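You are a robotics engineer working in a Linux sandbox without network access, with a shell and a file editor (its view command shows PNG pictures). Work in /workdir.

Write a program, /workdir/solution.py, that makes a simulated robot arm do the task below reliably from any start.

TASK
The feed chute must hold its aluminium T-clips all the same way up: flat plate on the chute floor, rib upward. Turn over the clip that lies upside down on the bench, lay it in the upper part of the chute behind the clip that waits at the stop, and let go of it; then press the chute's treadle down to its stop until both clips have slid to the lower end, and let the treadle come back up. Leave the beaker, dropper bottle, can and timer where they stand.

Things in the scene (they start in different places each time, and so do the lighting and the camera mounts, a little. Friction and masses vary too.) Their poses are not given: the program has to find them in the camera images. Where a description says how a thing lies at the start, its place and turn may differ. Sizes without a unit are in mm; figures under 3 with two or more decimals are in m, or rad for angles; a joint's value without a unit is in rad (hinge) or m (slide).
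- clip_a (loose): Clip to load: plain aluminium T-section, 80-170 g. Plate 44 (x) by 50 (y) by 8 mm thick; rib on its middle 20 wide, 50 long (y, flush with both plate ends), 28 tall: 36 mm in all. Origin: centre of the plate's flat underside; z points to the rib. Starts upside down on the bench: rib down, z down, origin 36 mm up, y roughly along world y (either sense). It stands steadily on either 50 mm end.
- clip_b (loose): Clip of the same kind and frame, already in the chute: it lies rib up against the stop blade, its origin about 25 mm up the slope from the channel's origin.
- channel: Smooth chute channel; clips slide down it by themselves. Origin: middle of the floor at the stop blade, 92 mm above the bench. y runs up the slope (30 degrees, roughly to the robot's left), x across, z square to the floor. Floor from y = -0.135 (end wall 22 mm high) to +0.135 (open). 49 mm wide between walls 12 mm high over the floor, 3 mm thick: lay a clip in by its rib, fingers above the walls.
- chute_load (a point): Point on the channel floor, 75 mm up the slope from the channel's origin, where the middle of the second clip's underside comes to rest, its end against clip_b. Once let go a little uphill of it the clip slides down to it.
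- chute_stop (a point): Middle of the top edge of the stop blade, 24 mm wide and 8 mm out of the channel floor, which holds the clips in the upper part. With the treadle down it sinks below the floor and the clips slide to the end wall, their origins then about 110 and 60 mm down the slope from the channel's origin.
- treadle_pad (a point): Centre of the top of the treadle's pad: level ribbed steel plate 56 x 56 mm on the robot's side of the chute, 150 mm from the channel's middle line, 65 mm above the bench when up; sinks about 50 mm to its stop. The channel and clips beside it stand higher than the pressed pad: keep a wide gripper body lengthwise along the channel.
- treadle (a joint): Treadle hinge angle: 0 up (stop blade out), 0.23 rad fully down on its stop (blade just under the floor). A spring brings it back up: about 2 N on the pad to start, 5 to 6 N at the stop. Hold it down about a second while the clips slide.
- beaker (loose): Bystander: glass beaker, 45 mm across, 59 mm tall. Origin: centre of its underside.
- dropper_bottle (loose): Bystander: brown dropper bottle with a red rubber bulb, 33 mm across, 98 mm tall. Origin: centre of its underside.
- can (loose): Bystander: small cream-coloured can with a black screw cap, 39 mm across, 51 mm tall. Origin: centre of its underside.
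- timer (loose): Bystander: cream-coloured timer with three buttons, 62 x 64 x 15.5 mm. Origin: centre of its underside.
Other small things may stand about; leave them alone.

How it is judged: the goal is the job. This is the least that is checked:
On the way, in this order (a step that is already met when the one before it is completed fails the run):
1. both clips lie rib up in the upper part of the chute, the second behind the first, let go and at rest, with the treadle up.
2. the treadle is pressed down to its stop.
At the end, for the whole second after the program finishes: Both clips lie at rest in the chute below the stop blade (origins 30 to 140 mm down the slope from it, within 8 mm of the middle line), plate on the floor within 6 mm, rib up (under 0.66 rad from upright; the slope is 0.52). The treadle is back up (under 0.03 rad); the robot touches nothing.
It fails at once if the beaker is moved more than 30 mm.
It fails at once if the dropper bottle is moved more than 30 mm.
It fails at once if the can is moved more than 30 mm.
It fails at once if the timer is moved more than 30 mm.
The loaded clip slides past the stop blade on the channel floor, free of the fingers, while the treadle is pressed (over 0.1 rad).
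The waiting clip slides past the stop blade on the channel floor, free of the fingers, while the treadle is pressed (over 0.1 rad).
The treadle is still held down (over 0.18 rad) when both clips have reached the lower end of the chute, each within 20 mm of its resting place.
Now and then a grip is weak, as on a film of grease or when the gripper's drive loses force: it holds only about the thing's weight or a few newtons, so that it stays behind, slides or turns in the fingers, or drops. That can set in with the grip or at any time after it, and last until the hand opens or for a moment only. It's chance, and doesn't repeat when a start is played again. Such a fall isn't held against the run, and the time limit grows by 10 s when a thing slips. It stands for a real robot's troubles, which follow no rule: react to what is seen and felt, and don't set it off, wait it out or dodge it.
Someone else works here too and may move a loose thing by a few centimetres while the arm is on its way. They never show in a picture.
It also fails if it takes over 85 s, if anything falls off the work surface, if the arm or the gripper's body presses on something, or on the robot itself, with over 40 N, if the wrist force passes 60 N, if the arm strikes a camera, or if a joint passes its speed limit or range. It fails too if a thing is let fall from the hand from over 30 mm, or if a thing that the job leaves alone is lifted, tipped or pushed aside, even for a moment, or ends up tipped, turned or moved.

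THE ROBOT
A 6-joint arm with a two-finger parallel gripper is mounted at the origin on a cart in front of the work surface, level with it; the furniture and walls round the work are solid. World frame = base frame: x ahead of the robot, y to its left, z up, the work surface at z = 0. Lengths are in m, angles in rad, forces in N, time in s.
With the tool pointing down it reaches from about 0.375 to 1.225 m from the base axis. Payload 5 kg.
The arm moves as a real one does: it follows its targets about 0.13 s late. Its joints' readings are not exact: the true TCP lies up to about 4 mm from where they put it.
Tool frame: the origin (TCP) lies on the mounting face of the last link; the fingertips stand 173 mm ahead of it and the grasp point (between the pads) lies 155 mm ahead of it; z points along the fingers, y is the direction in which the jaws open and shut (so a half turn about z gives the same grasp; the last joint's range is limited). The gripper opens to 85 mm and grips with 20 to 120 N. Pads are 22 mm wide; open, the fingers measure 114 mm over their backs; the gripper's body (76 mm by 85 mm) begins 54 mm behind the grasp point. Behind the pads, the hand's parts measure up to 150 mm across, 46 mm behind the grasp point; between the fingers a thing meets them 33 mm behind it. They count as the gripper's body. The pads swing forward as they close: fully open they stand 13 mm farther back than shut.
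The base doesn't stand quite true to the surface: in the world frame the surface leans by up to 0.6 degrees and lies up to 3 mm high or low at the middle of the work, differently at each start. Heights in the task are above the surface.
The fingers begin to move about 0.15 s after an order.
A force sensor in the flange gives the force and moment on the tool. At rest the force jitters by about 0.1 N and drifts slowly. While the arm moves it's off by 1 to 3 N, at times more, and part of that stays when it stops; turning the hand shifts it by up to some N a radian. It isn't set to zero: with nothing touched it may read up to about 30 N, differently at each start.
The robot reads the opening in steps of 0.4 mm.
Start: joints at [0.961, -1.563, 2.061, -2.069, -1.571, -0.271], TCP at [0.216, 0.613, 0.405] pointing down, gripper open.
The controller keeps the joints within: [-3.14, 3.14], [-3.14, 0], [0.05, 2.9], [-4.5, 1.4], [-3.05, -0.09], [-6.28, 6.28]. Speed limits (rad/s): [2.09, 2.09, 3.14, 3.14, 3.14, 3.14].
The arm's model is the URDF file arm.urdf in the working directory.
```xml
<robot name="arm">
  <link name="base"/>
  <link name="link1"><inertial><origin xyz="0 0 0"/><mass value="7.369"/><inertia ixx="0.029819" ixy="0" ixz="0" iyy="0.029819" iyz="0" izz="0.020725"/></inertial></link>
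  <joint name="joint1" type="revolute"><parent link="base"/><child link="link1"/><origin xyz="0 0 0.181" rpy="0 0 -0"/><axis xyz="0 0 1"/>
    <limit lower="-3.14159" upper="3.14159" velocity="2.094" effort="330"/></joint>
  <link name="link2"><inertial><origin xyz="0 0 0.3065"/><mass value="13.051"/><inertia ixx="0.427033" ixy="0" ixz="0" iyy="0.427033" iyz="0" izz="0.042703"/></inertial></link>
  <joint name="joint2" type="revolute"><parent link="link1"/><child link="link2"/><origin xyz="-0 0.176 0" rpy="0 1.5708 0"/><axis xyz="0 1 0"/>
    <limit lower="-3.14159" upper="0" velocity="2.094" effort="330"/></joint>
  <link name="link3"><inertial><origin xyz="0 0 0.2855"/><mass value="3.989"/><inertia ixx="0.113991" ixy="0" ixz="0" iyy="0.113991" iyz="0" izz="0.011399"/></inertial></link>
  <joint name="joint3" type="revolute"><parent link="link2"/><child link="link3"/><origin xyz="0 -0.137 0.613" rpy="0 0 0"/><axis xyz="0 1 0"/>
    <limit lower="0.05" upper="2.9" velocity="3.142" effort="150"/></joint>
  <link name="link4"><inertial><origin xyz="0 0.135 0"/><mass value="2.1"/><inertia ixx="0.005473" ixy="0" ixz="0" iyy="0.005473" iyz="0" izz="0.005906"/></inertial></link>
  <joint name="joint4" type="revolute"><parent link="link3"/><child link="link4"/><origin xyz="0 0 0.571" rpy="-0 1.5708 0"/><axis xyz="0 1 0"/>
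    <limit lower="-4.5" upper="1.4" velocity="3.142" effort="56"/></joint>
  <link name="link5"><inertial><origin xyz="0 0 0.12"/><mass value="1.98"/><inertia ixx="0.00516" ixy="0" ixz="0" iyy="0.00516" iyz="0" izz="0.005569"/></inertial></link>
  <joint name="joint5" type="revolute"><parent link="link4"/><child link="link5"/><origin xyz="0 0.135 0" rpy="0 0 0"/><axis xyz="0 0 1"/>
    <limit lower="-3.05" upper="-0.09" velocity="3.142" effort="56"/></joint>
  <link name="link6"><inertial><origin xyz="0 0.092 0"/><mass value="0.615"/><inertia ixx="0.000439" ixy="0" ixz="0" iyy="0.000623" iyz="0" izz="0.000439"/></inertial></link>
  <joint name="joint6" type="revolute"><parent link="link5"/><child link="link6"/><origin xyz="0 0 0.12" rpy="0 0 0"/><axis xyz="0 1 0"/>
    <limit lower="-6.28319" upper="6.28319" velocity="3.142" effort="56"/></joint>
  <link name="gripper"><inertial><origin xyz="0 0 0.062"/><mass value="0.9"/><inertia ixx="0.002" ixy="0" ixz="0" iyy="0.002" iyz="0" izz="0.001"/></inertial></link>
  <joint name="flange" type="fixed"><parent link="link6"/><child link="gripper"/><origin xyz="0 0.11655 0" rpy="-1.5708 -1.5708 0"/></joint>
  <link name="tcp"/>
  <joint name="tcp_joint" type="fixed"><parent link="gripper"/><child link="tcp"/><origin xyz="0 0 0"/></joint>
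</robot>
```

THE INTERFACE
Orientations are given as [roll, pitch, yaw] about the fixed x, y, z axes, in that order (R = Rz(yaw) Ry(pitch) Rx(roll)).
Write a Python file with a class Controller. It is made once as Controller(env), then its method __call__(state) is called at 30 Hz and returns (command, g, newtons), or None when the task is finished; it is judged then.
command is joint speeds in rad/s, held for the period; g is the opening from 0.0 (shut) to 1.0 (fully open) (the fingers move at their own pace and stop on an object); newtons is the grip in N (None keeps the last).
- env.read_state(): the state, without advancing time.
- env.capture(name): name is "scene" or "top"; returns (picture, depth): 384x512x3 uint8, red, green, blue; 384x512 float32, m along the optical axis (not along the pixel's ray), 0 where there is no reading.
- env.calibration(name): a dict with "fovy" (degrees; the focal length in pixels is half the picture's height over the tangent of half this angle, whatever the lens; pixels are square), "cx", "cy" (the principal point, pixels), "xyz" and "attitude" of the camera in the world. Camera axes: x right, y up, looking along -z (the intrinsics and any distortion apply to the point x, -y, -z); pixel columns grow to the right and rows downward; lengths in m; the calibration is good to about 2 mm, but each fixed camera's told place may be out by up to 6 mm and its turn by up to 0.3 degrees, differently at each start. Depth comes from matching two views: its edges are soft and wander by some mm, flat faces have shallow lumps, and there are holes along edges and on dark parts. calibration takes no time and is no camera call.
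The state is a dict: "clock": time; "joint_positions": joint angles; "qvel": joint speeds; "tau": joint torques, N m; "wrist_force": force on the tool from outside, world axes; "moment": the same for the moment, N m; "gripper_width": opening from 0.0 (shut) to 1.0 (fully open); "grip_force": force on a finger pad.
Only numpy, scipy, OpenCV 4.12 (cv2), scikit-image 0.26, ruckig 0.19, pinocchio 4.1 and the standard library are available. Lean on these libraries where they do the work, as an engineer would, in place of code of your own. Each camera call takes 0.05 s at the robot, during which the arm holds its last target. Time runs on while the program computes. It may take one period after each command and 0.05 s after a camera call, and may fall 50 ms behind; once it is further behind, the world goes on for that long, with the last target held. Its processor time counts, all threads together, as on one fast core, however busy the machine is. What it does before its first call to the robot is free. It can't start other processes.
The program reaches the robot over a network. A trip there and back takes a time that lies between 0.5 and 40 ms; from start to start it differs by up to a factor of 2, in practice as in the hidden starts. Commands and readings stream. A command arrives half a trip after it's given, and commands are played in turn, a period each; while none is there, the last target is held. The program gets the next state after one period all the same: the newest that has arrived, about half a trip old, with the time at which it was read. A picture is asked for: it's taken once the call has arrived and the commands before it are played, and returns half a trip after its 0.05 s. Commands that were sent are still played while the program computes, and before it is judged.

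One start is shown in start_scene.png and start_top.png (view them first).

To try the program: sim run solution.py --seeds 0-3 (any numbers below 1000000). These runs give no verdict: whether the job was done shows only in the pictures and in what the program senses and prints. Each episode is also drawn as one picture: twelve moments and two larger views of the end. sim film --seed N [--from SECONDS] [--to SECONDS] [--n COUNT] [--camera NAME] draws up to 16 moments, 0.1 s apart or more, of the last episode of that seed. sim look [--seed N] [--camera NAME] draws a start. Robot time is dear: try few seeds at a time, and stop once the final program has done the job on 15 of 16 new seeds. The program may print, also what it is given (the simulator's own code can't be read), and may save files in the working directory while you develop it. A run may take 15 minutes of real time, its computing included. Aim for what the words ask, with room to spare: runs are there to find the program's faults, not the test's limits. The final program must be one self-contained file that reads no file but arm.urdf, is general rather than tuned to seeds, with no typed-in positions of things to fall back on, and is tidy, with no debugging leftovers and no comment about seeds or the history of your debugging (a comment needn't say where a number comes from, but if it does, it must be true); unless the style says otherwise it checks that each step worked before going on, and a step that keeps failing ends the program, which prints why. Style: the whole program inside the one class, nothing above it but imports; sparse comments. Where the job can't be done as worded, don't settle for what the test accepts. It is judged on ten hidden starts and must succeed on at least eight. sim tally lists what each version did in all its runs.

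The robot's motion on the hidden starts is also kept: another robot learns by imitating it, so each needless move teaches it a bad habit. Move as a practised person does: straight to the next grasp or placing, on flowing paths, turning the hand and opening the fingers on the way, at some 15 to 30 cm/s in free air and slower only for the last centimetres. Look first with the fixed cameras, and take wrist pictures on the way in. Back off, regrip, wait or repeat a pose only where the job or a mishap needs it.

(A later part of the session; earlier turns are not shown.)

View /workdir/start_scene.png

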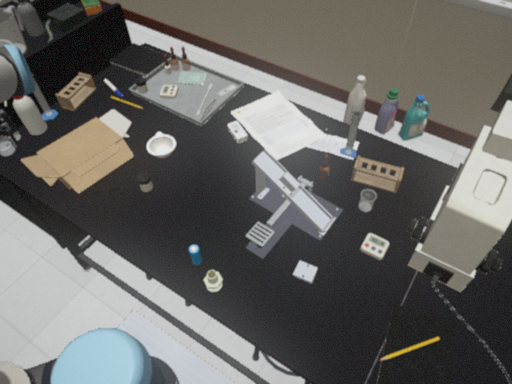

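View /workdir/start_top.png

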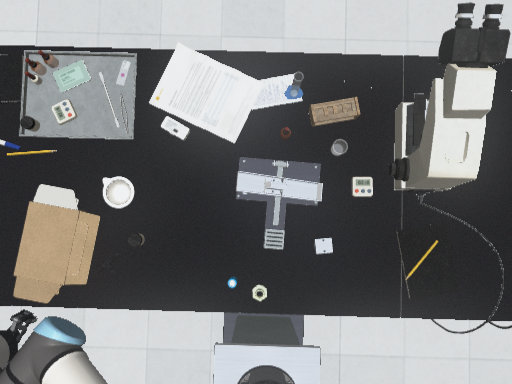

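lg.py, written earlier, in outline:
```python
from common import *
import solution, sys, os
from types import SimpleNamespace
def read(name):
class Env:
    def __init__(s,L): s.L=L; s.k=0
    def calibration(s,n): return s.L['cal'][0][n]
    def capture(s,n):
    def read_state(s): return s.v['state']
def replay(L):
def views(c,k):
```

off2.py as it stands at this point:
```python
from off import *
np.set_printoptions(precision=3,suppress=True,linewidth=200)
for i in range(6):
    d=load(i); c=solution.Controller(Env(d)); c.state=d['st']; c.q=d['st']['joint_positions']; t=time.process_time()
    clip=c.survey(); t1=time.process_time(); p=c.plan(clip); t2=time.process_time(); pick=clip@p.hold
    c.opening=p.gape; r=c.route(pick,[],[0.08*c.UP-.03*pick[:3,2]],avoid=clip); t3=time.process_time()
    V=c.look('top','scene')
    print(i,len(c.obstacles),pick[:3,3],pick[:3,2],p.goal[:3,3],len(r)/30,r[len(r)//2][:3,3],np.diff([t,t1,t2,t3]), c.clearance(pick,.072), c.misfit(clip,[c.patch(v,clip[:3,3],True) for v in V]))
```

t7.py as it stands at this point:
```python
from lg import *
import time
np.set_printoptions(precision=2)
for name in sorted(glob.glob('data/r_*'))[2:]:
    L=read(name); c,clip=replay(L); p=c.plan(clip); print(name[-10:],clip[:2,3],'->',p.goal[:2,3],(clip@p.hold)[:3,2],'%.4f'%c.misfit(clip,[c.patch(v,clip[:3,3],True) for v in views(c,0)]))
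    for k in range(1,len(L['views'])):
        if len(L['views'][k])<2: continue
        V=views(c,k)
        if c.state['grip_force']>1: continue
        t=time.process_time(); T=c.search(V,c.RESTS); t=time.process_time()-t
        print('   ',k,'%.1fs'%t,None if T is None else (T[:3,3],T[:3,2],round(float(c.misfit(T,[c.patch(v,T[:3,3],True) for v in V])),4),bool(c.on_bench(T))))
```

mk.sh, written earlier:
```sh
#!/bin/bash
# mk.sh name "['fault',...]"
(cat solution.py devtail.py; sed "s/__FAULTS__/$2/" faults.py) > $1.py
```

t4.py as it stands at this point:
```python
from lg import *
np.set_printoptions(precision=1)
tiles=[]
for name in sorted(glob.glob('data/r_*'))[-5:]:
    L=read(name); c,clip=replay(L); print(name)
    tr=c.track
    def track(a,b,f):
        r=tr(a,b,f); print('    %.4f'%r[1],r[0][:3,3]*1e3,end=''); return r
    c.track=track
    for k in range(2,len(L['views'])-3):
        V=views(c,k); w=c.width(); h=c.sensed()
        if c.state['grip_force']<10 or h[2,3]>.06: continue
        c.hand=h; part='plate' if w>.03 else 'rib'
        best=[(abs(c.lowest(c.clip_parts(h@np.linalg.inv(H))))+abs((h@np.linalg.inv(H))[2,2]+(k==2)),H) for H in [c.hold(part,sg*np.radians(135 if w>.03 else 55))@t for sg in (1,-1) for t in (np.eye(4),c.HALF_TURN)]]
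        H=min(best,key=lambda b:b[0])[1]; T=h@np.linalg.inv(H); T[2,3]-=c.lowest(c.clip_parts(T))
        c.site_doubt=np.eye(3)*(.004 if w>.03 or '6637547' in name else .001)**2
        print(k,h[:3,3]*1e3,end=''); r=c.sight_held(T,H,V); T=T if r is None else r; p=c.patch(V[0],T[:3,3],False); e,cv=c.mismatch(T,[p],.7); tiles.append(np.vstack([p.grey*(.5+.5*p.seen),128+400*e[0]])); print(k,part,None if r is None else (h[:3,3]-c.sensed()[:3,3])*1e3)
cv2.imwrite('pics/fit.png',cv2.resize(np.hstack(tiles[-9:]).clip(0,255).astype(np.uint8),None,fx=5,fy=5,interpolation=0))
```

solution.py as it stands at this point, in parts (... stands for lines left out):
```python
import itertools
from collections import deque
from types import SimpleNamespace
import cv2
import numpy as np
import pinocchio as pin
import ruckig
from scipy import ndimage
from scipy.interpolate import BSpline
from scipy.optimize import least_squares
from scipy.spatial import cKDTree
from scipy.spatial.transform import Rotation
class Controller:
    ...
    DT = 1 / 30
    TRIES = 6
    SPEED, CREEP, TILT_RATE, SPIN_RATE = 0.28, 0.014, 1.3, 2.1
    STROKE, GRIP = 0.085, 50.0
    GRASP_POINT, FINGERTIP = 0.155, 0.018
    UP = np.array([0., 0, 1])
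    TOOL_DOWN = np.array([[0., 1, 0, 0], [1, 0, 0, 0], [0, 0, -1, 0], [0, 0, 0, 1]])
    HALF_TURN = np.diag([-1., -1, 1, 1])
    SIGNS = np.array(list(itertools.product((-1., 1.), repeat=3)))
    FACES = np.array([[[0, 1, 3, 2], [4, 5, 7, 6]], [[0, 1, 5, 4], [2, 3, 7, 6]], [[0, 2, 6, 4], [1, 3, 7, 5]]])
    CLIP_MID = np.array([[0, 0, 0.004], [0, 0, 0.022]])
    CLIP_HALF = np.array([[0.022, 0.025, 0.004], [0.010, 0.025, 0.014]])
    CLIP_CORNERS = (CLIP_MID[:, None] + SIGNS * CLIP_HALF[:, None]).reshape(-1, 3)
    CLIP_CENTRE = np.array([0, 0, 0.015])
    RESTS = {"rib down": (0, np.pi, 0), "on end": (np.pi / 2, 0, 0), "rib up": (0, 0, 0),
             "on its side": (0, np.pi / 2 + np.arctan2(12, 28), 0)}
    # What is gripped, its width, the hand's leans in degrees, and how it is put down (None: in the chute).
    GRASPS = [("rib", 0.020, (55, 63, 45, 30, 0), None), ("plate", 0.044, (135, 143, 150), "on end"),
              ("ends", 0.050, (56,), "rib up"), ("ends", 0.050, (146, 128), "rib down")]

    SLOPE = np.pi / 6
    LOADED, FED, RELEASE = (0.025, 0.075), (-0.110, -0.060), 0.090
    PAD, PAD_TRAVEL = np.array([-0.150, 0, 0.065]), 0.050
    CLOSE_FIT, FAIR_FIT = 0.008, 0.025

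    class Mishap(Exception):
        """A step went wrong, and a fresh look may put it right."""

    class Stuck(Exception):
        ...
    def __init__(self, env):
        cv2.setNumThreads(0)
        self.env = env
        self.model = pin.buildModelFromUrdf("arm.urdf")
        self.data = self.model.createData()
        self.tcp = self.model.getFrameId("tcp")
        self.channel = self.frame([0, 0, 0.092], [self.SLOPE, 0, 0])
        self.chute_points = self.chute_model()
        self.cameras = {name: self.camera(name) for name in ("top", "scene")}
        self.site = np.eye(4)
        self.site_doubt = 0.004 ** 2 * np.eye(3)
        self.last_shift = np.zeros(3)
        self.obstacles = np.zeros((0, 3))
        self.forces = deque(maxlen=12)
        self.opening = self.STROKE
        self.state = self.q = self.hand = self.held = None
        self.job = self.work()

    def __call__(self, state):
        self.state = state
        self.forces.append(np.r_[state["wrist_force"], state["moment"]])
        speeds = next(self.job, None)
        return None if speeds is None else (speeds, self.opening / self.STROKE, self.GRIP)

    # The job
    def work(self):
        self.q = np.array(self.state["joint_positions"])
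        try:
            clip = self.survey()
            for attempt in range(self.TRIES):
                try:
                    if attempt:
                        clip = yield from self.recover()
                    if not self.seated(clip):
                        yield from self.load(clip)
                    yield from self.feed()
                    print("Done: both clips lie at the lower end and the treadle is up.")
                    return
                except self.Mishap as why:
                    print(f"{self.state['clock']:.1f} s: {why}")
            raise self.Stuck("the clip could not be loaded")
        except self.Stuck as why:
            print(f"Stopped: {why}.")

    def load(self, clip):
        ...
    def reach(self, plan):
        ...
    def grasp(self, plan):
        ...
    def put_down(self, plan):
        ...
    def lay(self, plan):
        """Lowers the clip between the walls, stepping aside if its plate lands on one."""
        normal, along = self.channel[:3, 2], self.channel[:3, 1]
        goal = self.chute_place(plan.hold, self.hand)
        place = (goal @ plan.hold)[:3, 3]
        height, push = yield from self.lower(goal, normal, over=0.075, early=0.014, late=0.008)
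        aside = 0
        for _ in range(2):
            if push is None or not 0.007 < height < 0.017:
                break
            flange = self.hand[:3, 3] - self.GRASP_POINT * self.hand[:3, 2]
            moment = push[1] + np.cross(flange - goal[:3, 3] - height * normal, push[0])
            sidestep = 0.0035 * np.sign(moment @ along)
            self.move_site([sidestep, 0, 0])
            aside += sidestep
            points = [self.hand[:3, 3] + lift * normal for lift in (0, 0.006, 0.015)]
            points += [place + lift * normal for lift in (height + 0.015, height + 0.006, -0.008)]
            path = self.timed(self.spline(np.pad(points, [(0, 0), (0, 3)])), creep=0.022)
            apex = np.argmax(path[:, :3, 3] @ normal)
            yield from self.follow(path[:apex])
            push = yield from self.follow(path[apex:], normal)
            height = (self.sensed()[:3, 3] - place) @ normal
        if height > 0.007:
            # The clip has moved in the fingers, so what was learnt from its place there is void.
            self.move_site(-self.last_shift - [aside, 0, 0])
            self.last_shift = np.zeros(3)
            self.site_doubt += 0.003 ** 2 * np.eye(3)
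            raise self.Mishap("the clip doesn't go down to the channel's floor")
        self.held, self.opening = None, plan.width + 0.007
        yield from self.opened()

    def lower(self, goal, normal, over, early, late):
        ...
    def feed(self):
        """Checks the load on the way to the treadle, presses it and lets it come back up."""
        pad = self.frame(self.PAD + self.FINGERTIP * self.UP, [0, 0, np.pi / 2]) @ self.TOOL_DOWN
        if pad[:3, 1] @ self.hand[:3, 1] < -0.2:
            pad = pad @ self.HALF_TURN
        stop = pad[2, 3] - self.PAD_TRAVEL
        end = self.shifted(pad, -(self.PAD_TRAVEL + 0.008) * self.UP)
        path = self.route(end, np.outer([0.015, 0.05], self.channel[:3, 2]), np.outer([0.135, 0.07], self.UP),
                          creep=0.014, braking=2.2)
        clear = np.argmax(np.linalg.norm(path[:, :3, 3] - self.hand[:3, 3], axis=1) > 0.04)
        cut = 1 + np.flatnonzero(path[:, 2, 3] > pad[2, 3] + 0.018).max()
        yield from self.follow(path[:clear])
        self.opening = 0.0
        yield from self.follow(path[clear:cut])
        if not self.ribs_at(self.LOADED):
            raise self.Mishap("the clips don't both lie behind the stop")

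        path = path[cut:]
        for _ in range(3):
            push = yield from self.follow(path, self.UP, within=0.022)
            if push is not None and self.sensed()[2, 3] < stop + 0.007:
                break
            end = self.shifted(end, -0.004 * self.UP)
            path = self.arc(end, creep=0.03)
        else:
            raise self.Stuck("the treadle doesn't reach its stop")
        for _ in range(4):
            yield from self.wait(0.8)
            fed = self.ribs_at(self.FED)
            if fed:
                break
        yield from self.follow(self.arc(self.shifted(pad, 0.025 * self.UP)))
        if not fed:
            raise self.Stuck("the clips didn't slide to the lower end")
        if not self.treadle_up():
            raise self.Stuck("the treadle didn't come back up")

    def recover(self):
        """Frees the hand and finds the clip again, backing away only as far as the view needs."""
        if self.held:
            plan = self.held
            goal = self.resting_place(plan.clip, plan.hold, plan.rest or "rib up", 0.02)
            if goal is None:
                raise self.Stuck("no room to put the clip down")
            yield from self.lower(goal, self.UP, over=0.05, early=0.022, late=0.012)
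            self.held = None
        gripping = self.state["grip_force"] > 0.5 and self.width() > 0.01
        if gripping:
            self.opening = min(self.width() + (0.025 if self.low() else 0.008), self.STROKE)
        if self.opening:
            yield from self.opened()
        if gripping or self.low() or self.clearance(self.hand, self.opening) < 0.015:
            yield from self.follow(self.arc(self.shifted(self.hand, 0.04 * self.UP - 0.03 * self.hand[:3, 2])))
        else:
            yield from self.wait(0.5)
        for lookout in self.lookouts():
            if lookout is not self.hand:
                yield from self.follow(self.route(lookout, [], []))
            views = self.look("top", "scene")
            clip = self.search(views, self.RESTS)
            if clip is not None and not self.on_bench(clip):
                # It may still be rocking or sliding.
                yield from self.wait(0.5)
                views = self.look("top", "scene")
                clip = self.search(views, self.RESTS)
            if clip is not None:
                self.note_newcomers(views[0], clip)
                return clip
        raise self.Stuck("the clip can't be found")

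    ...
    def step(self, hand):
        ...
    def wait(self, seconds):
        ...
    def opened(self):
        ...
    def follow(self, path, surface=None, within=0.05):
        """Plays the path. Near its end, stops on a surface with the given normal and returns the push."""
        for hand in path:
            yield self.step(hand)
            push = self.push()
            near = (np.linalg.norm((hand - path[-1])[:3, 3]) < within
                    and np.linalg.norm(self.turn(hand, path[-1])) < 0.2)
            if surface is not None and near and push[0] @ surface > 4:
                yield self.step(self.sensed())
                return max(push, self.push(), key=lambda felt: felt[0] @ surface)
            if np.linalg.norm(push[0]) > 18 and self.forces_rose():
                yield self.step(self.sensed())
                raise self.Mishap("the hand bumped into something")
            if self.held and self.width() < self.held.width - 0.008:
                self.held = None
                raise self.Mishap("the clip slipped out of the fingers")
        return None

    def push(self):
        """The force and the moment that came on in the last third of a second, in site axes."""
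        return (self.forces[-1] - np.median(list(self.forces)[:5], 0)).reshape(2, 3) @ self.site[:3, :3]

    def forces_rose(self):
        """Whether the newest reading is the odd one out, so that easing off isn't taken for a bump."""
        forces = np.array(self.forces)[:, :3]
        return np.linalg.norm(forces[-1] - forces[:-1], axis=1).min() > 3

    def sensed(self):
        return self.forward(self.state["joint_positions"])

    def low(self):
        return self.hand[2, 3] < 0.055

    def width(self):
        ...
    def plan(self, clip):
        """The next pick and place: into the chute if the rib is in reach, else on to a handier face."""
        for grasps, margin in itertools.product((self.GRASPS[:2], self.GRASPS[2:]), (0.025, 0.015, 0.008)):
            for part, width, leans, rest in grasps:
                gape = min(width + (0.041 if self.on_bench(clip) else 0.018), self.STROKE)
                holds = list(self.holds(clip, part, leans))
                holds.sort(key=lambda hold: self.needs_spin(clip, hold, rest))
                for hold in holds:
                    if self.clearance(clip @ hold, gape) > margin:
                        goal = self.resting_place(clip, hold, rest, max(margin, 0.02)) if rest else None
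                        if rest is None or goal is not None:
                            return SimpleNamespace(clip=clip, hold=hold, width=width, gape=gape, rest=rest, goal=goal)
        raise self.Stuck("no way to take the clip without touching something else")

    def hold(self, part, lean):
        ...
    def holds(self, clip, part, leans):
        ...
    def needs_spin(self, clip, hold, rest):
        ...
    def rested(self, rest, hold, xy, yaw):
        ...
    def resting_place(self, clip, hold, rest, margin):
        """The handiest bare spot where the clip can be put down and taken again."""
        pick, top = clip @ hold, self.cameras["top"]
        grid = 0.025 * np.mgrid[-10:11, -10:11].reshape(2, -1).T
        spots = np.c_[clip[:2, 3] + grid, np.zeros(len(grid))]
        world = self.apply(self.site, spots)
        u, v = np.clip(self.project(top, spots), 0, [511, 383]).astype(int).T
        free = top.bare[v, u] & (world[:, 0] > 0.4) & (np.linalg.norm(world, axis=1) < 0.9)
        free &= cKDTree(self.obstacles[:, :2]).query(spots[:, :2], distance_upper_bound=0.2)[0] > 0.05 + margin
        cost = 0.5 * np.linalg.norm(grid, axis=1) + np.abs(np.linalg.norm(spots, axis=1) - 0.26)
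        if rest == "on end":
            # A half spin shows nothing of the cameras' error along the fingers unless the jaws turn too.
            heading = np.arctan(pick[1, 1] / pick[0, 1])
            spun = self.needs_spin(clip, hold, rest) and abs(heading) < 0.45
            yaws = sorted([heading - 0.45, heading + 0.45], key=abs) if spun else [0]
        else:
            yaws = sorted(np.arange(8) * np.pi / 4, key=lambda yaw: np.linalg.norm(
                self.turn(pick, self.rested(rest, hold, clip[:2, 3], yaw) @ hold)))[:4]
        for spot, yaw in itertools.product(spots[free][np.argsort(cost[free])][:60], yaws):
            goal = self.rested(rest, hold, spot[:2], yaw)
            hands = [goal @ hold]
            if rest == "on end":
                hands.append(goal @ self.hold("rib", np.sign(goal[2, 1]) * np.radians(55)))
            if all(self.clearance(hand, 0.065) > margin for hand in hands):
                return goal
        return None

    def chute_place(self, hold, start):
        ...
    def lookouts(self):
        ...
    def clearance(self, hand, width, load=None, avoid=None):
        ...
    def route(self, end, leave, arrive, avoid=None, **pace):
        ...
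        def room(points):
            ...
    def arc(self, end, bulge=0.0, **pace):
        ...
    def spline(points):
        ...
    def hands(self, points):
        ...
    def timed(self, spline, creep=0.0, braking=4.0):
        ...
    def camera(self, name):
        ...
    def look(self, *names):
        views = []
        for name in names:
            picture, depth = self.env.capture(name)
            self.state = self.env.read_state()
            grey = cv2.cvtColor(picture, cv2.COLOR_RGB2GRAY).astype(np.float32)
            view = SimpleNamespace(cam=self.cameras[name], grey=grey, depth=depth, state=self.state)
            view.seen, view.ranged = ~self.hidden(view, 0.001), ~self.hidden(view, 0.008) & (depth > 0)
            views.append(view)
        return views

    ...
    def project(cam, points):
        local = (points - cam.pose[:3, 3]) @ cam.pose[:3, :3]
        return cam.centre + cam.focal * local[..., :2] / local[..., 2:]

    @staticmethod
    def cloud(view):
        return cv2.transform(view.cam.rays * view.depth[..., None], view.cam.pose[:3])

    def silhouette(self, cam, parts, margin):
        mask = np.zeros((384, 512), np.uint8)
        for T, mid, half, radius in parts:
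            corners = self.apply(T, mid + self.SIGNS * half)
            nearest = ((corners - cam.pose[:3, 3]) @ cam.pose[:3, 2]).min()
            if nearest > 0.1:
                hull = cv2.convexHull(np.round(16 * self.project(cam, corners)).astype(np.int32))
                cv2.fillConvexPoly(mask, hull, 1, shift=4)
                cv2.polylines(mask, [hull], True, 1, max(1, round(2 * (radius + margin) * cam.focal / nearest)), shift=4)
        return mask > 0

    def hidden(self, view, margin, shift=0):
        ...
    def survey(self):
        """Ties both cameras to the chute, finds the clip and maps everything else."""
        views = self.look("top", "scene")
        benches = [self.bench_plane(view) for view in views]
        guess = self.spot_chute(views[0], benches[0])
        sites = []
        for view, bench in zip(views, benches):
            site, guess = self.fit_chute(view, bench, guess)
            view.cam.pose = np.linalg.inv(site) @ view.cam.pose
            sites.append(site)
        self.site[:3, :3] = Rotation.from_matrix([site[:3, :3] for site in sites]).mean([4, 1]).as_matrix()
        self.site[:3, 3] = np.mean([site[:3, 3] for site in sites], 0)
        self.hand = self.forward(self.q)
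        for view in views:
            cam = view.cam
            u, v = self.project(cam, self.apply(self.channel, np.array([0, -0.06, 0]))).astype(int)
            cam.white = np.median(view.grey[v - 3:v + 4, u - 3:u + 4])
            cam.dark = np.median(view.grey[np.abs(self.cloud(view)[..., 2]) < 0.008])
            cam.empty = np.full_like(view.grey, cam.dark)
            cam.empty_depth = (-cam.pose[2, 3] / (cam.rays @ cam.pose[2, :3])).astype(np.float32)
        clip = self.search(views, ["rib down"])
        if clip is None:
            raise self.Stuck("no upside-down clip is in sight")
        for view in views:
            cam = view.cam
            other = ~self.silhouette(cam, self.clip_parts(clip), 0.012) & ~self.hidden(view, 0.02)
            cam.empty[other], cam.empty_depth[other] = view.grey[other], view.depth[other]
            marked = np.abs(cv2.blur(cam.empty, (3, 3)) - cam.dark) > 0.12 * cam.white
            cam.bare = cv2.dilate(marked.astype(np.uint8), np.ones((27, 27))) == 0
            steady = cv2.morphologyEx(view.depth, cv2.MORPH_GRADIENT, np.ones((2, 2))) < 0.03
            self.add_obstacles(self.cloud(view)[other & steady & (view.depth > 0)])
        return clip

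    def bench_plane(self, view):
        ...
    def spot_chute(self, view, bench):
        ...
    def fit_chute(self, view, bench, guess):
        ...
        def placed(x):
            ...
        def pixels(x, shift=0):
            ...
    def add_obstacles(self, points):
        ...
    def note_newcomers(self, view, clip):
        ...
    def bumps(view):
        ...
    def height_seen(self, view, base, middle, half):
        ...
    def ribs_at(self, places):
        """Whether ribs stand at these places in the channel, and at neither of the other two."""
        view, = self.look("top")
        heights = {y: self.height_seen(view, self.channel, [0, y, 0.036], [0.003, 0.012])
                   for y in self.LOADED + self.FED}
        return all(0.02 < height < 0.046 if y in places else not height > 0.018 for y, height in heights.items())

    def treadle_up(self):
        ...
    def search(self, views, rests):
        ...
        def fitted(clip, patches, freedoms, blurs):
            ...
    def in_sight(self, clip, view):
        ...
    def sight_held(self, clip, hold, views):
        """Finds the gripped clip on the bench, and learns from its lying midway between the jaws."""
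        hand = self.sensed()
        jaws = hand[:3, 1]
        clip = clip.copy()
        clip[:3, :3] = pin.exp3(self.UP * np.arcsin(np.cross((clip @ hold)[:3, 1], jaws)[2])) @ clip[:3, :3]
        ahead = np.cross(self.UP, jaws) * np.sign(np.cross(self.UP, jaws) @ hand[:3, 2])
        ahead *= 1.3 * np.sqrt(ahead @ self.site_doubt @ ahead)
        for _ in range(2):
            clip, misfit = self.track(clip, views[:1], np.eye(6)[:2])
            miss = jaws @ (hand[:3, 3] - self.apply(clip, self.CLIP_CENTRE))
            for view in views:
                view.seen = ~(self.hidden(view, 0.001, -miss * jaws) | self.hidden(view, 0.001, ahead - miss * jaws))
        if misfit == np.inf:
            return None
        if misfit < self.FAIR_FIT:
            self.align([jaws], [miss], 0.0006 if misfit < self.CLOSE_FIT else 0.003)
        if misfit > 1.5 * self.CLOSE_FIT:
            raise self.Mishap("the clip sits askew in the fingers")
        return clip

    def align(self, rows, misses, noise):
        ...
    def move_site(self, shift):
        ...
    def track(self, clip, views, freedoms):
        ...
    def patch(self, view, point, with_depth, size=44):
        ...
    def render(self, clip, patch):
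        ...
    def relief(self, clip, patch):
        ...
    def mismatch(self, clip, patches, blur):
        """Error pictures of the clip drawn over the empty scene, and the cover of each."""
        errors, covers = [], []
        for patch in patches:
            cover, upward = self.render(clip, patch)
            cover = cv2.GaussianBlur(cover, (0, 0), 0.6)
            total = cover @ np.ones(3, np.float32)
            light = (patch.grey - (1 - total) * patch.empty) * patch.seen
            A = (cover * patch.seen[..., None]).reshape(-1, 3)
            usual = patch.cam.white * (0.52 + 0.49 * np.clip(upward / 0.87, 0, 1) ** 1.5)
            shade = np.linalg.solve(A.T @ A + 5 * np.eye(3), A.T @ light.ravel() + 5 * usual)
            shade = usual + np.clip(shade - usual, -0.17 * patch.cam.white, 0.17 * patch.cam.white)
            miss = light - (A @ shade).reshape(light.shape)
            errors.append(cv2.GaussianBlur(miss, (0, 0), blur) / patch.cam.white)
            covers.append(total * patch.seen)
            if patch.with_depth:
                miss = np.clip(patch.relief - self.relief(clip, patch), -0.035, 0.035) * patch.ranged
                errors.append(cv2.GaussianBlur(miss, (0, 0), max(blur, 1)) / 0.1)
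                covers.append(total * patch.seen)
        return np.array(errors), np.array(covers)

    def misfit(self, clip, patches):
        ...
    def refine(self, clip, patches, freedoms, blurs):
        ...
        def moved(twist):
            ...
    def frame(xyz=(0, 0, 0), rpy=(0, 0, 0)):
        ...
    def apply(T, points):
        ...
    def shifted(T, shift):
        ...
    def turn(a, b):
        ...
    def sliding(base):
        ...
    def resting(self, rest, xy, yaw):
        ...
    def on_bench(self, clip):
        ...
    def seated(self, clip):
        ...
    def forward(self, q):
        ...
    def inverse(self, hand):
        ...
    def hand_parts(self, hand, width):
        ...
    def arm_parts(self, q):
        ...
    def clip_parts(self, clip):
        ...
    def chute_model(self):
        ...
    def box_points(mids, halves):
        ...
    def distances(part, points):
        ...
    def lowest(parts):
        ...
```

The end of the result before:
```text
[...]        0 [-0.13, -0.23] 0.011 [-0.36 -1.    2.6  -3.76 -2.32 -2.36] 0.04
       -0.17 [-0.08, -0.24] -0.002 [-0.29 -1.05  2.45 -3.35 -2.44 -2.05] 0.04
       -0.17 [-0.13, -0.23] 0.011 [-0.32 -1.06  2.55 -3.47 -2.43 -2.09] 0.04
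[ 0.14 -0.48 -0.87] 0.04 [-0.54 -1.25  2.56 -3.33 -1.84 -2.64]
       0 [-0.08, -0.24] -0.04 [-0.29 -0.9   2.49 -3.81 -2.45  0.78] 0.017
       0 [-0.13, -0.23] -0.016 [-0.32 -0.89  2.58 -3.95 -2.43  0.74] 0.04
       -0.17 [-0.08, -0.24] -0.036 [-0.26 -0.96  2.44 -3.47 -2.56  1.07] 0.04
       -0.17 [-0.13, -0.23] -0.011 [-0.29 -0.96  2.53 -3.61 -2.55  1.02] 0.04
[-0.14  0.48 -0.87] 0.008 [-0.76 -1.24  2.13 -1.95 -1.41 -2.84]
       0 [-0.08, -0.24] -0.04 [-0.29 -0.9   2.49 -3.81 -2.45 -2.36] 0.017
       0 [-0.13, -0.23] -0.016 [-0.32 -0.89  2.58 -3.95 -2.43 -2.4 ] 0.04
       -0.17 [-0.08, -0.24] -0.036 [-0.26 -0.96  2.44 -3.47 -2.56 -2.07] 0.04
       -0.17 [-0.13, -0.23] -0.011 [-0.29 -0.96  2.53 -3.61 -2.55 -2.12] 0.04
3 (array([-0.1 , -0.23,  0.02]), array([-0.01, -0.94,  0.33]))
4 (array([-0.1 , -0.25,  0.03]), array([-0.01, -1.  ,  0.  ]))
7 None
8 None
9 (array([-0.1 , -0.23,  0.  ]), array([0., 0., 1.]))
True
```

```bash
cd /workdir; ./mk.sh devC "['low']"; cat solution.py devtail.py > dev.py; sim run devC.py --seeds 11; sim run dev.py --seeds 12-15
```

```text
seed 11: ran (30.97 s, 1.52 s of it while the program computed)
  peaks (forces smoothed over 0.04 s; joint_speed as a share of its limit): {'wrist_N': 14.12, 'joint_speed': 0.57}
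  printed:
    data/r_1799221297154644929.pkl
      0.1 search (array([ -14.2, -233.8,   36. ]), array([  0.,  -0., -10.]), array([ 0.7, 10. ,  0. ]), '0.0050')
      0.1 plan 0.044 on end dir [ 0.5  7.1 -7.1] clear 0.016 [-25. -10. -11.]
      4.1 track 0.0275 [-0.3  0.1  0. ] 0.6 deg
      4.1 search (array([ -14.5, -233.4,   36. ]), array([ -0.,   0., -10.]), array([ -0.6, -10. ,   0. ]), '0.0161')
      4.1 plan 0.044 on end dir [ 0.4  7.1 -7.1] clear 0.016 [-25. -10. -11.]
      5.7 track 0.0082 [-6.3  2.3  0. ] 0.0 deg
      5.7 track 0.0058 [-0.8 -0.   0. ] 0.0 deg
      5.7 align [7.4] -> [ 7.2 -0.4  0. ] [0.8 4.  4. ]
      7.8 lower 8.3 [-2.4  1.6 19.6]
      8.0 track 0.0072 [-1.   0.2  0. ] 0.0 deg
      8.0 track 0.0070 [ 0.1 -0.1  0. ] 0.0 deg
      8.0 align [1.1] -> [0.7 1.1 0. ] [0.6 3.9 4. ]
      8.0 track 0.0039 [-0.2 -0.9  0.5] 2.6 deg
      8.0 align [6.2 4.3] -> [0.1 2.9 4.2] [0.7 0.8 0.8]
      8.0 plan 0.02 None dir [ 0.   5.7 -8.2] clear 0.040 None
      10.2 track 0.0062 [-0.1  0.7  0. ] 0.0 deg
      10.2 track 0.0062 [ 0. -0.  0.] 0.0 deg
      10.2 align [0.2] -> [ 0.1  0.  -0. ] [0.6 0.9 0.9]
      10.2 FAULT low
      13.6 lower -0.4 [-2.  -8.  13.9]
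    15.6 s: the clips don't both lie behind the stop
      16.7 search (array([ -0.6, -94.7,  37.3]), array([ 0. , -5. ,  8.7]), array([-0.4,  8.7,  5. ]), '0.0056')
      17.9 search (array([ -0.6, -94.8,  37.3]), array([-0. , -5. ,  8.7]), array([-0.1,  8.7,  5. ]), '0.0053')
      17.9 plan 0.02 None dir [ 0.1 -4.2 -9.1] clear 0.014 None
      24.1 lower -0.1 [-2.1 -8.6 14.8]
    Done: both clips lie at the lower end and the treadle is up.
    [ 34.4   0.5  32.9   0.5  33.8  36.9   0.8  -0.1 -10.   -0.6  30.5  31.3  56.4  57.8]
seed 11 drawn, picture: /workdir/pics/film_22_11.png
1 run
seed 12: ran (21.72 s, 0.33 s of it while the program computed)
  peaks (forces smoothed over 0.04 s; joint_speed as a share of its limit): {'wrist_N': 23.04, 'joint_speed': 0.55}
  printed:
    data/r_1799221450394252786.pkl
      0.1 search (array([ -13.9, -499.9,   36. ]), array([  0.,   0., -10.]), array([-1.5,  9.9,  0. ]), '0.0033')
      0.1 plan 0.044 on end dir [-1.   7.  -7.1] clear 0.040 [  0. 240. -11.]
      4.1 track 0.0037 [-0.6  0.3  0. ] 0.1 deg
      5.4 track 0.0025 [-2.2  0.9  0. ] 0.0 deg
      5.4 track 0.0026 [ 0.3 -0.   0. ] 0.0 deg
      5.4 align [1.9] -> [1.8 0.3 0. ] [0.9 4.  4. ]
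      8.5 lower 0.7 [-5.   2.6 29.5]
      8.6 track 0.0023 [-0.7  3.6  0. ] 0.0 deg
      8.6 track 0.0022 [0. 0. 0.] 0.0 deg
      8.6 align [1.3] -> [ 0.9 -2.4  0. ] [0.6 3.4 4. ]
      8.6 track 0.0019 [ 0.3 -0.3  0. ] 0.4 deg
      8.6 align [3.4 1.5] -> [-0.1  1.   2.3] [0.7 0.8 0.8]
      8.6 plan 0.02 None dir [-0.   5.7 -8.2] clear 0.040 None
      10.9 track 0.0021 [0.2 0.5 0. ] 0.0 deg
      10.9 track 0.0021 [-0.  0.  0.] 0.0 deg
      10.9 align [-0.1] -> [-0.  0. -0.] [0.6 0.9 0.9]
      14.8 lower -1.8 [ -9.  -14.2  25.3]
    Done: both clips lie at the lower end and the treadle is up.
    [30.4 31.6  0.1 -2.5 -7.8  1.4 24.5 37.3 51.1 49.7]
seed 13: ran (26.18 s, 0.96 s of it while the program computed)
  peaks (forces smoothed over 0.04 s; joint_speed as a share of its limit): {'wrist_N': 15.05, 'joint_speed': 0.57}; upsets: ['clip_a was moved 32 mm at 2.8 s']
  printed:
    data/r_1799221450751485823.pkl
      0.1 search (array([-101.6, -252.9,   36. ]), array([  0.,  -0., -10.]), array([ 0.2, 10. ,  0. ]), '0.0046')
      0.1 plan 0.044 on end dir [ 0.2  7.1 -7.1] clear 0.040 [  0.  15. -11.]
      3.9 track 0.0674 [-14.2 -19.2   0. ] 15.7 deg
      3.9 search (array([-117.3, -281.3,   36. ]), array([  0.,  -0., -10.]), array([ 0., 10.,  0.]), '0.0025')
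      3.9 plan 0.044 on end dir [ 0.   7.1 -7.1] clear 0.040 [  0.  65. -11.]
      5.6 track 0.0035 [2.4 1.1 0. ] 0.0 deg
      5.6 track 0.0031 [-0.2 -0.   0. ] 0.0 deg
      5.6 align [-2.1] -> [-2.1  0.  -0. ] [0.7 4.  4. ]
      8.4 lower -0.4 [-2.4  1.7 20.4]
      8.5 track 0.0022 [-0.2  1.8  0. ] 0.0 deg
      8.5 track 0.0023 [0. 0. 0.] 0.0 deg
      8.5 align [0.6] -> [0.3 0.1 0. ] [0.6 4.  4. ]
      8.5 track 0.0020 [ 0.2 -1.  -0.8] 1.8 deg
      8.5 align [ 1.2 -1.6] -> [-0.  -1.1  0.9] [0.7 0.8 0.8]
      8.5 plan 0.02 None dir [ 0.   5.7 -8.2] clear 0.040 None
      10.8 track 0.0022 [-0.   0.5  0. ] 0.0 deg
      10.8 track 0.0021 [-0. -0.  0.] 0.0 deg
      10.8 align [0.2] -> [ 0.1  0.  -0. ] [0.6 0.9 0.9]
    11.3 s: the clip slipped out of the fingers
      12.0 search None
      13.0 search (array([-108.6, -211.8,   25. ]), array([  0.2, -10. ,   0. ]), array([-0.,  0., 10.]), '0.0038')
      13.0 plan 0.02 None dir [-0.1  5.7 -8.2] clear 0.040 None
      14.1 track 0.0025 [0.  0.2 0. ] 0.0 deg
      15.4 track 0.0021 [0.4 0.1 0. ] 0.0 deg
      15.4 track 0.0019 [-0.  0.  0.] 0.0 deg
      15.4 align [-0.2] -> [-0.1 -0.   0. ] [0.6 1.  1. ]
      19.3 lower -2.0 [-1.9 -6.9 12.5]
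    Done: both clips lie at the lower end and the treadle is up.
    [32.8 23.2  1.8 -1.5 -7.4 -4.5 30.1 31.5 48.9 52.7]
seed 14: ran (21.68 s, 0.38 s of it while the program computed)
  peaks (forces smoothed over 0.04 s; joint_speed as a share of its limit): {'wrist_N': 14.79, 'joint_speed': 0.6}
  printed:
    data/r_1799221450150405817.pkl
      0.1 search (array([-104.5, -193.1,   36. ]), array([ -0.,   0., -10.]), array([-2.5, -9.7,  0. ]), '0.0037')
      0.1 plan 0.044 on end dir [ 1.8  6.8 -7.1] clear 0.027 [-50. -10. -11.]
      4.2 track 0.0039 [-0.9  0.3  0. ] 0.3 deg
      5.5 track 0.0027 [-2.1  1.8  0. ] 0.0 deg
      5.5 track 0.0028 [ 0.2 -0.1  0. ] 0.0 deg
      5.5 align [2.4] -> [ 2.3 -0.6  0. ] [1.2 3.9 4. ]
      8.7 lower -5.5 [-0.9  3.  19.4]
      8.8 track 0.0024 [0.1 2.9 0. ] 0.0 deg
      8.8 track 0.0025 [-0.   0.1  0. ] 0.0 deg
      8.8 align [0.1] -> [0.1 0.1 0. ] [0.7 2.8 4. ]
      8.8 track 0.0029 [ 0.1 -1.3 -0.3] 2.0 deg
      8.8 align [-1.4 -6.3] -> [-0.4 -4.2 -1. ] [0.7 0.8 0.8]
      8.8 plan 0.02 None dir [ 0.   5.7 -8.2] clear 0.040 None
      11.0 track 0.0016 [-0.1  0.1  0. ] 0.0 deg
      11.0 track 0.0015 [-0. -0.  0.] 0.0 deg
      11.0 align [0.2] -> [ 0.1  0.  -0. ] [0.6 0.9 0.9]
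      14.9 lower -0.6 [-0.8 -5.3  9.5]
    Done: both clips lie at the lower end and the treadle is up.
    [35.  33.9  5.  -3.7 -6.4 -0.2 36.8 30.2 39.7 35.5]
seed 15: ran (20.73 s, 0.32 s of it while the program computed)
  peaks (forces smoothed over 0.04 s; joint_speed as a share of its limit): {'wrist_N': 16.26, 'joint_speed': 0.58}
  printed:
    data/r_1799221450396605433.pkl
      0.1 search (array([-136.9, -265.9,   36. ]), array([  0.,   0., -10.]), array([-0.5, 10. ,  0. ]), '0.0047')
      0.1 plan 0.044 on end dir [-0.3  7.1 -7.1] clear 0.040 [ 25.  40. -11.]
      3.9 track 0.0056 [-0.7  0.1  0. ] 0.2 deg
      5.2 track 0.0027 [-1.8  0.8  0. ] 0.0 deg
      5.2 track 0.0032 [-0.1 -0.   0. ] 0.0 deg
      5.2 align [2.] -> [1.9 0.1 0. ] [0.7 4.  4. ]
      7.7 lower 3.5 [-0.5  0.8  4.1]
      7.8 track 0.0018 [-0.9  3.8  0. ] 0.0 deg
      7.8 track 0.0019 [-0.   0.1  0. ] 0.0 deg
      7.8 align [0.8] -> [ 0.5 -0.6 -0. ] [0.6 4.  4. ]
      7.8 track 0.0022 [ 0.4 -1.   0.1] 1.4 deg
      7.8 align [5.3 0.7] -> [-0.   0.5  3.7] [0.7 0.8 0.8]
      7.8 plan 0.02 None dir [-0.   5.7 -8.2] clear 0.040 None
      10.0 track 0.0016 [0.3 0.5 0. ] 0.0 deg
      10.0 track 0.0014 [ 0.1 -0.   0. ] 0.0 deg
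      10.0 align [-0.3] -> [-0.2  0.  -0. ] [0.6 0.9 0.9]
      13.8 lower -0.7 [-2.3 -7.2 11.9]
    Done: both clips lie at the lower end and the treadle is up.
    [31.7 32.6  1.4  0.6 -6.2 -0.5 34.  32.5 57.7 57.6]
seed 12 drawn, picture: /workdir/pics/film_26_12.png
seed 13 drawn, picture: /workdir/pics/film_26_13.png
seed 14 drawn, picture: /workdir/pics/film_26_14.png
seed 15 drawn, picture: /workdir/pics/film_26_15.png
4 run
```

```bash
cd /workdir; export OMP_NUM_THREADS=1; cat > t10.py <<'E'
from lg import *
L=read('data/r_1799221297154644929.pkl'); c,clip=replay(L); tiles=[]
print([(v.white,v.dark) for v in c.cameras.values()])
for k,T in ((0,clip),(1,clip),(2,c.shifted(clip,[-.007,.002,0])),(3,c.resting('on end',np.array([-.04,-.258]),0))):
    v=views(c,k)[0]; T,m=c.track(T,[v],c.sliding(np.eye(4))); p=c.patch(v,T[:3,3],False); e,cv=c.mismatch(T,[p],.7); print(m,np.percentile(p.grey,[20,95]))
    tiles.append(np.vstack([p.grey*(.6+.4*p.seen),p.empty,128+400*e[0]]))
cv2.imwrite('pics/fit.png',cv2.resize(np.hstack(tiles).clip(0,255).astype(np.uint8),None,fx=6,fy=6,interpolation=0))
E
python3 t10.py
```

View /workdir/pics/fit.png

View /workdir/pics/film_22_11.png

```text
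[(np.float32(185.0), np.float32(45.0)), (np.float32(191.0), np.float32(44.0))]
0.0062106028030141916 [ 43. 229.]
0.027482720776974695 [ 43. 229.]
0.007617327034146786 [ 43. 229.]
0.007136120730462187 [ 42.   191.25]
```

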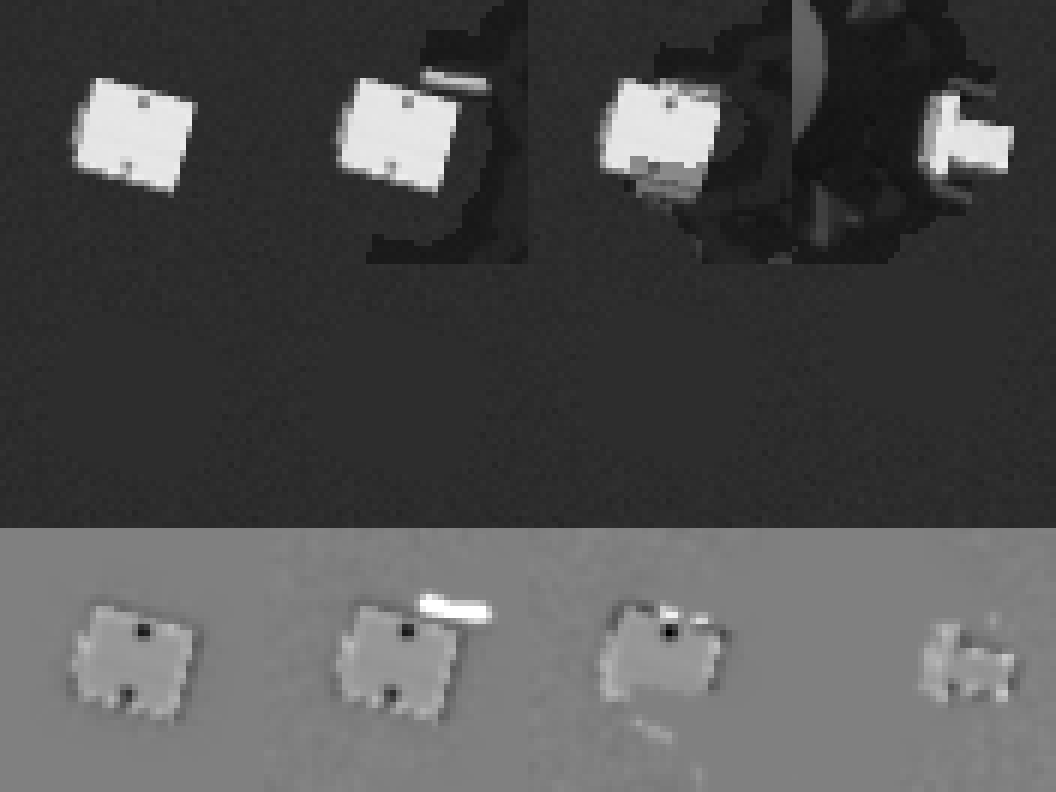

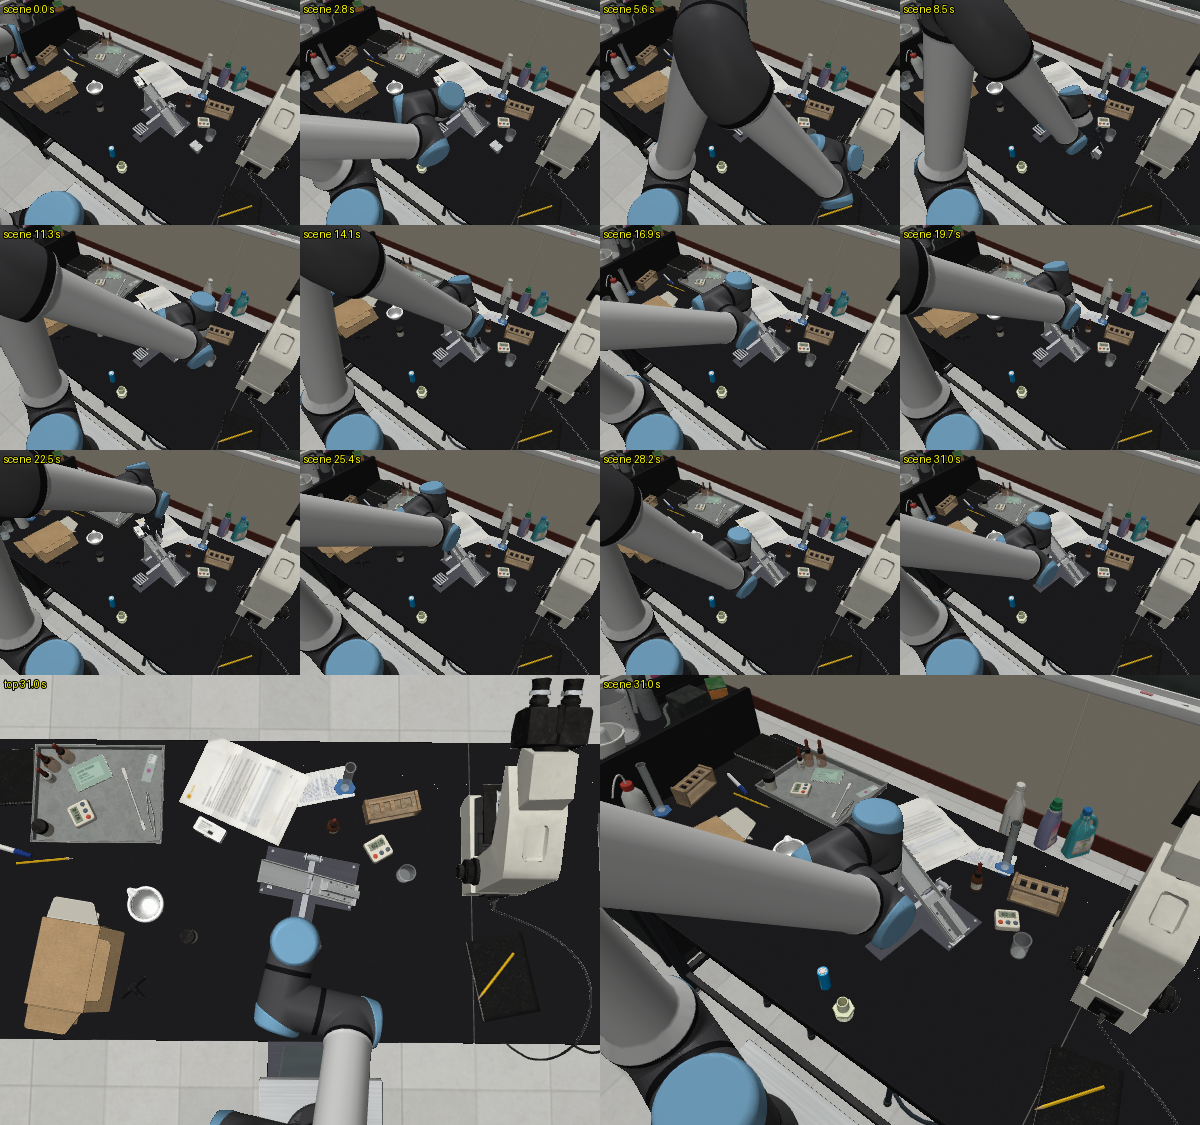

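```bash
cd /workdir; export OMP_NUM_THREADS=1; python3 - <<'E'
s=open('solution.py').read()
def rep(a,b):
    global s
    assert s.count(a)==1,(s.count(a),a)
    s=s.replace(a,b)
def between(a,b,new):
    global s
    i=s.index(a); j=s.index(b,i); s=s[:i]+new+s[j:]
rep("-0.17 * patch.cam.white, 0.17 * patch.cam.white","-0.22 * patch.cam.white, 0.22 * patch.cam.white")
rep('''            u, v = self.project(cam, self.apply(self.channel, np.array([0, -0.06, 0]))).astype(int)
            cam.white = np.median(view.grey[v - 3:v + 4, u - 3:u + 4])
''','''            cam.white = self.grey_at(view, self.apply(self.channel, np.array([0, -0.06, 0])))
''')
rep('''            cam = view.cam
            other = ''','''            cam = view.cam
            cam.white = (cam.white + self.grey_at(view, clip[:3, 3])) / 2
            other = ''')
rep('''    def silhouette(''','''    def grey_at(self, view, point):
        u, v = self.project(view.cam, point).astype(int)
        return np.median(view.grey[v - 3:v + 4, u - 3:u + 4])

    def silhouette(''')
rep('''            view.seen, view.ranged = ~self.hidden(view, 0.001), ~self.hidden(view, 0.008) & (depth > 0)
''','''            view.seen = ~self.hidden(view, 0.008)
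            view.ranged = view.seen & (depth > 0)
''')
between("        for _ in range(2):\n            clip, misfit = self.track(clip, views[:1]","        if misfit == np.inf",'''        miss = 0
        for _ in range(2):
            for view in views:
                view.seen = ~(self.hidden(view, 0.001, -miss * jaws) | self.hidden(view, 0.001, ahead - miss * jaws))
            clip, misfit = self.track(clip, views[:1], np.eye(6)[:2])
            miss = jaws @ (hand[:3, 3] - self.apply(clip, self.CLIP_CENTRE))
''')
rep("0.02 < height < 0.046 if y in places else not height > 0.018","0.015 < height < 0.05 if y in places else not height > 0.015")
rep('''            if np.linalg.norm(push[0]) > 18 and self.forces_rose():''','''            if np.linalg.norm(push[0]) > 18 and np.linalg.norm(self.state["wrist_force"] - self.idle_force) > 15:''')
between("    def forces_rose(","    def sensed(","")
rep('''        self.q = np.array(self.state["joint_positions"])
''','''        self.q, self.idle_force = np.array(self.state["joint_positions"]), np.array(self.state["wrist_force"])
''')
rep("self.state = self.q = self.hand = self.held = None","self.state = self.q = self.hand = self.held = self.idle_force = None")
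rep('''            flange = self.hand[:3, 3] - self.GRASP_POINT''','''            yield from self.wait(0.1)
            flange = self.hand[:3, 3] - self.GRASP_POINT''')
rep('''            end = self.shifted(end, -0.004 * self.UP)
''','''            yield from self.wait(0.4)
            end = self.shifted(end, -0.004 * self.UP)
''')
rep('''        if self.held:
            plan = self.held
''','''        yield from self.wait(0.2)
        if self.held:
            plan = self.held
''')
rep('''        else:
            yield from self.wait(0.5)
        for lookout''','''        else:
            yield from self.wait(0.3)
        for lookout''')
rep('''        for grasps, margin in itertools.product((self.GRASPS[:2], self.GRASPS[2:]), (0.025, 0.015, 0.008)):
''','''        usual, spare = self.GRASPS[:2], self.GRASPS[2:]
        for grasps, margin in ((usual, 0.025), (usual, 0.015), (spare, 0.015), (usual, 0.008), (spare, 0.008)):
''')
between("            hands = [goal @ hold]\n","        return None\n\n    def chute_place",'''            again = self.holds(goal, *self.NEXT_GRASP[rest])
            if self.clearance(goal @ hold, 0.065) > margin and any(
                    self.clearance(goal @ next_hold, 0.065) > margin for next_hold in again):
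                return goal
''')
rep('''
    SLOPE = np.pi / 6''','''    NEXT_GRASP = {"on end": ("rib", [55]), "rib up": ("rib", [45, 30]), "rib down": ("plate", [135])}

    SLOPE = np.pi / 6''')
open('solution.py','w').write(s)
E
python3 off2.py; sed -i 's/for name in sorted(glob.glob(.data\/r_\*.))\[2:\]/for name in sorted(glob.glob("data\/r_*"))[8:]/' t7.py; python3 t7.py
cat > t11.py <<'E'
from lg import *
for name in sorted(glob.glob('data/r_*'))[2:]:
    L=read(name); c,clip=replay(L)
    if len(L['views'])<2: continue
    V=views(c,1); vis=c.in_sight(clip,V[0]); T,m=c.track(clip,V,c.sliding(np.eye(4))); S=c.search(V,['rib down']) if m>c.CLOSE_FIT else T
    print(name[-10:],'%.2f %.4f'%(vis,m),None if S is None else ((S-clip)[:3,3]*1e3).round(1))
E
python3 t11.py
```

```text
0 6445 [-0.038 -0.253  0.032] [ 0.187  0.682 -0.707] [-0.036 -0.232  0.025] 4.133333333333334 [-0.207 -0.012  0.174] [0.996 0.026 0.122] 0.04 0.003026936226833738
1 6525 [-0.045 -0.264  0.032] [ 0.029  0.707 -0.707] [-0.045 -0.242  0.025] 4.166666666666667 [-0.212 -0.014  0.178] [1.137 0.024 0.135] 0.04 0.0026924230470257576
2 6510 [-0.177 -0.275  0.032] [ 0.128  0.695 -0.707] [-0.151 -0.203  0.025] 4.233333333333333 [-0.245  0.033  0.179] [1.185 0.027 0.115] 0.04 0.0033588176912564445
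3 6466 [-0.087 -0.229  0.032] [ 0.201 -0.678 -0.707] [-0.082 -0.221  0.025] 4.266666666666667 [-0.154  0.107  0.177] [1.11  1.232 0.133] 0.018475529610862705 0.0037345665618570834
4 6507 [-0.02  -0.224  0.032] [ 0.237 -0.666 -0.707] [-0.041 -0.241  0.025] 4.233333333333333 [-0.216  0.06   0.175] [1.317 0.081 0.12 ] 0.026455622427572822 0.003037601520791102
5 6319 [-0.142 -0.318  0.032] [ 0.269  0.654 -0.707] [-0.114 -0.222  0.025] 4.266666666666667 [-0.249 -0.026  0.176] [1.248 0.024 0.113] 0.04 0.003416301816083243
455701.pkl [-0.09 -0.41] -> [-0.07 -0.27] [-0.32  0.39 -0.87] 0.0054
    3 0.0s None
    4 2.4s (array([-0.09, -0.41,  0.04]), array([ 0.,  0., -1.]), 0.0043, True)
    9 2.3s (array([-0.07, -0.37,  0.  ]), array([0., 0., 1.]), 0.0031, True)
566860.pkl [ 0.01 -0.5 ] -> [ 0.06 -0.24] [ 0.17  0.69 -0.71] 0.0049
    3 4.4s None
    5 2.4s (array([ 0.  , -0.47,  0.02]), array([-0.41, -0.91,  0.  ]), 0.0047, True)
048383.pkl [-0.27 -0.47] -> [-0.14 -0.2 ] [ 0.41  0.58 -0.71] 0.0030
    4 0.0s None
    5 2.6s (array([-0.26, -0.43,  0.03]), array([ 0., -1.,  0.]), 0.0038, True)
    8 0.0s None
    9 2.7s (array([-0.25, -0.41,  0.  ]), array([0., 0., 1.]), 0.0036, True)
    12 2.8s (array([-0.24, -0.41,  0.  ]), array([0., 0., 1.]), 0.0021, True)
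    16 2.5s (array([-0.24, -0.4 ,  0.02]), array([-0.65, -0.65, -0.39]), 0.0024, True)
    21 0.0s None
    22 2.6s (array([-0.24, -0.4 ,  0.  ]), array([0., 0., 1.]), 0.0019, True)
460685.pkl [-0.11 -0.46] -> [-0.06 -0.24] [ 0.52  0.48 -0.71] 0.0039
835222.pkl [-0.15 -0.3 ] -> [-0.1  -0.23] [ 0.32  0.63 -0.71] 0.0030
    4 2.5s (array([-0.1 , -0.25,  0.03]), array([-0.01, -1.  ,  0.  ]), 0.0042, True)
    7 2.6s None
    8 0.0s None
    9 2.6s (array([-0.1 , -0.23,  0.  ]), array([0., 0., 1.]), 0.0037, True)
437958.pkl [-0.14 -0.31] -> [-0.11 -0.22] [ 0.27  0.65 -0.71] 0.0032
644929.pkl [-0.01 -0.23] -> [-0.04 -0.24] [ 0.05  0.71 -0.71] 0.0039
    6 2.1s (array([-0.  , -0.09,  0.04]), array([-0.  , -0.5 ,  0.87]), 0.0032, False)
    7 2.2s (array([-0.  , -0.09,  0.04]), array([ 0.  , -0.5 ,  0.87]), 0.0029, False)
405817.pkl [-0.1  -0.19] -> [-0.15 -0.2 ] [ 0.18  0.68 -0.71] 0.0035
252786.pkl [-0.01 -0.5 ] -> [-0.01 -0.26] [-0.1   0.7  -0.71] 0.0033
605433.pkl [-0.14 -0.27] -> [-0.11 -0.23] [-0.03  0.71 -0.71] 0.0047
485823.pkl [-0.1  -0.25] -> [-0.1  -0.24] [ 0.01  0.71 -0.71] 0.0042
    5 0.0s None
    6 2.8s (array([-0.11, -0.21,  0.03]), array([ 0.02, -1.  ,  0.  ]), 0.0036, True)
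929005.pkl 0.91 0.0019 [-0.9 -0.3  0. ]
208327.pkl 0.90 0.0421 [-11.7  21.5   0. ]
789095.pkl 0.94 0.0027 [17.7 -6.5  0. ]
505238.pkl 0.91 0.0022 [-1.1  0.1  0. ]
637547.pkl 0.97 0.0027 [-0.2 -0.3  0. ]
805929.pkl 0.97 0.0027 [-0.2 -0.4  0. ]
455701.pkl 0.70 0.0030 [0.1 1.1 0. ]
566860.pkl 1.00 0.0027 [-0.9  0.8  0. ]
048383.pkl 1.00 0.0026 [ 9.7 10.9  0. ]
460685.pkl 0.73 0.0202 [-21.   -7.4   0. ]
835222.pkl 0.99 0.0022 [-1.  -0.8  0. ]
644929.pkl 1.00 0.0029 [-0.5  0.2  0. ]
405817.pkl 1.00 0.0033 [-0.9  0.3  0. ]
252786.pkl 1.00 0.0030 [-0.6  0.2  0. ]
605433.pkl 1.00 0.0038 [-0.7  0.1  0. ]
485823.pkl 1.00 0.0678 None
```

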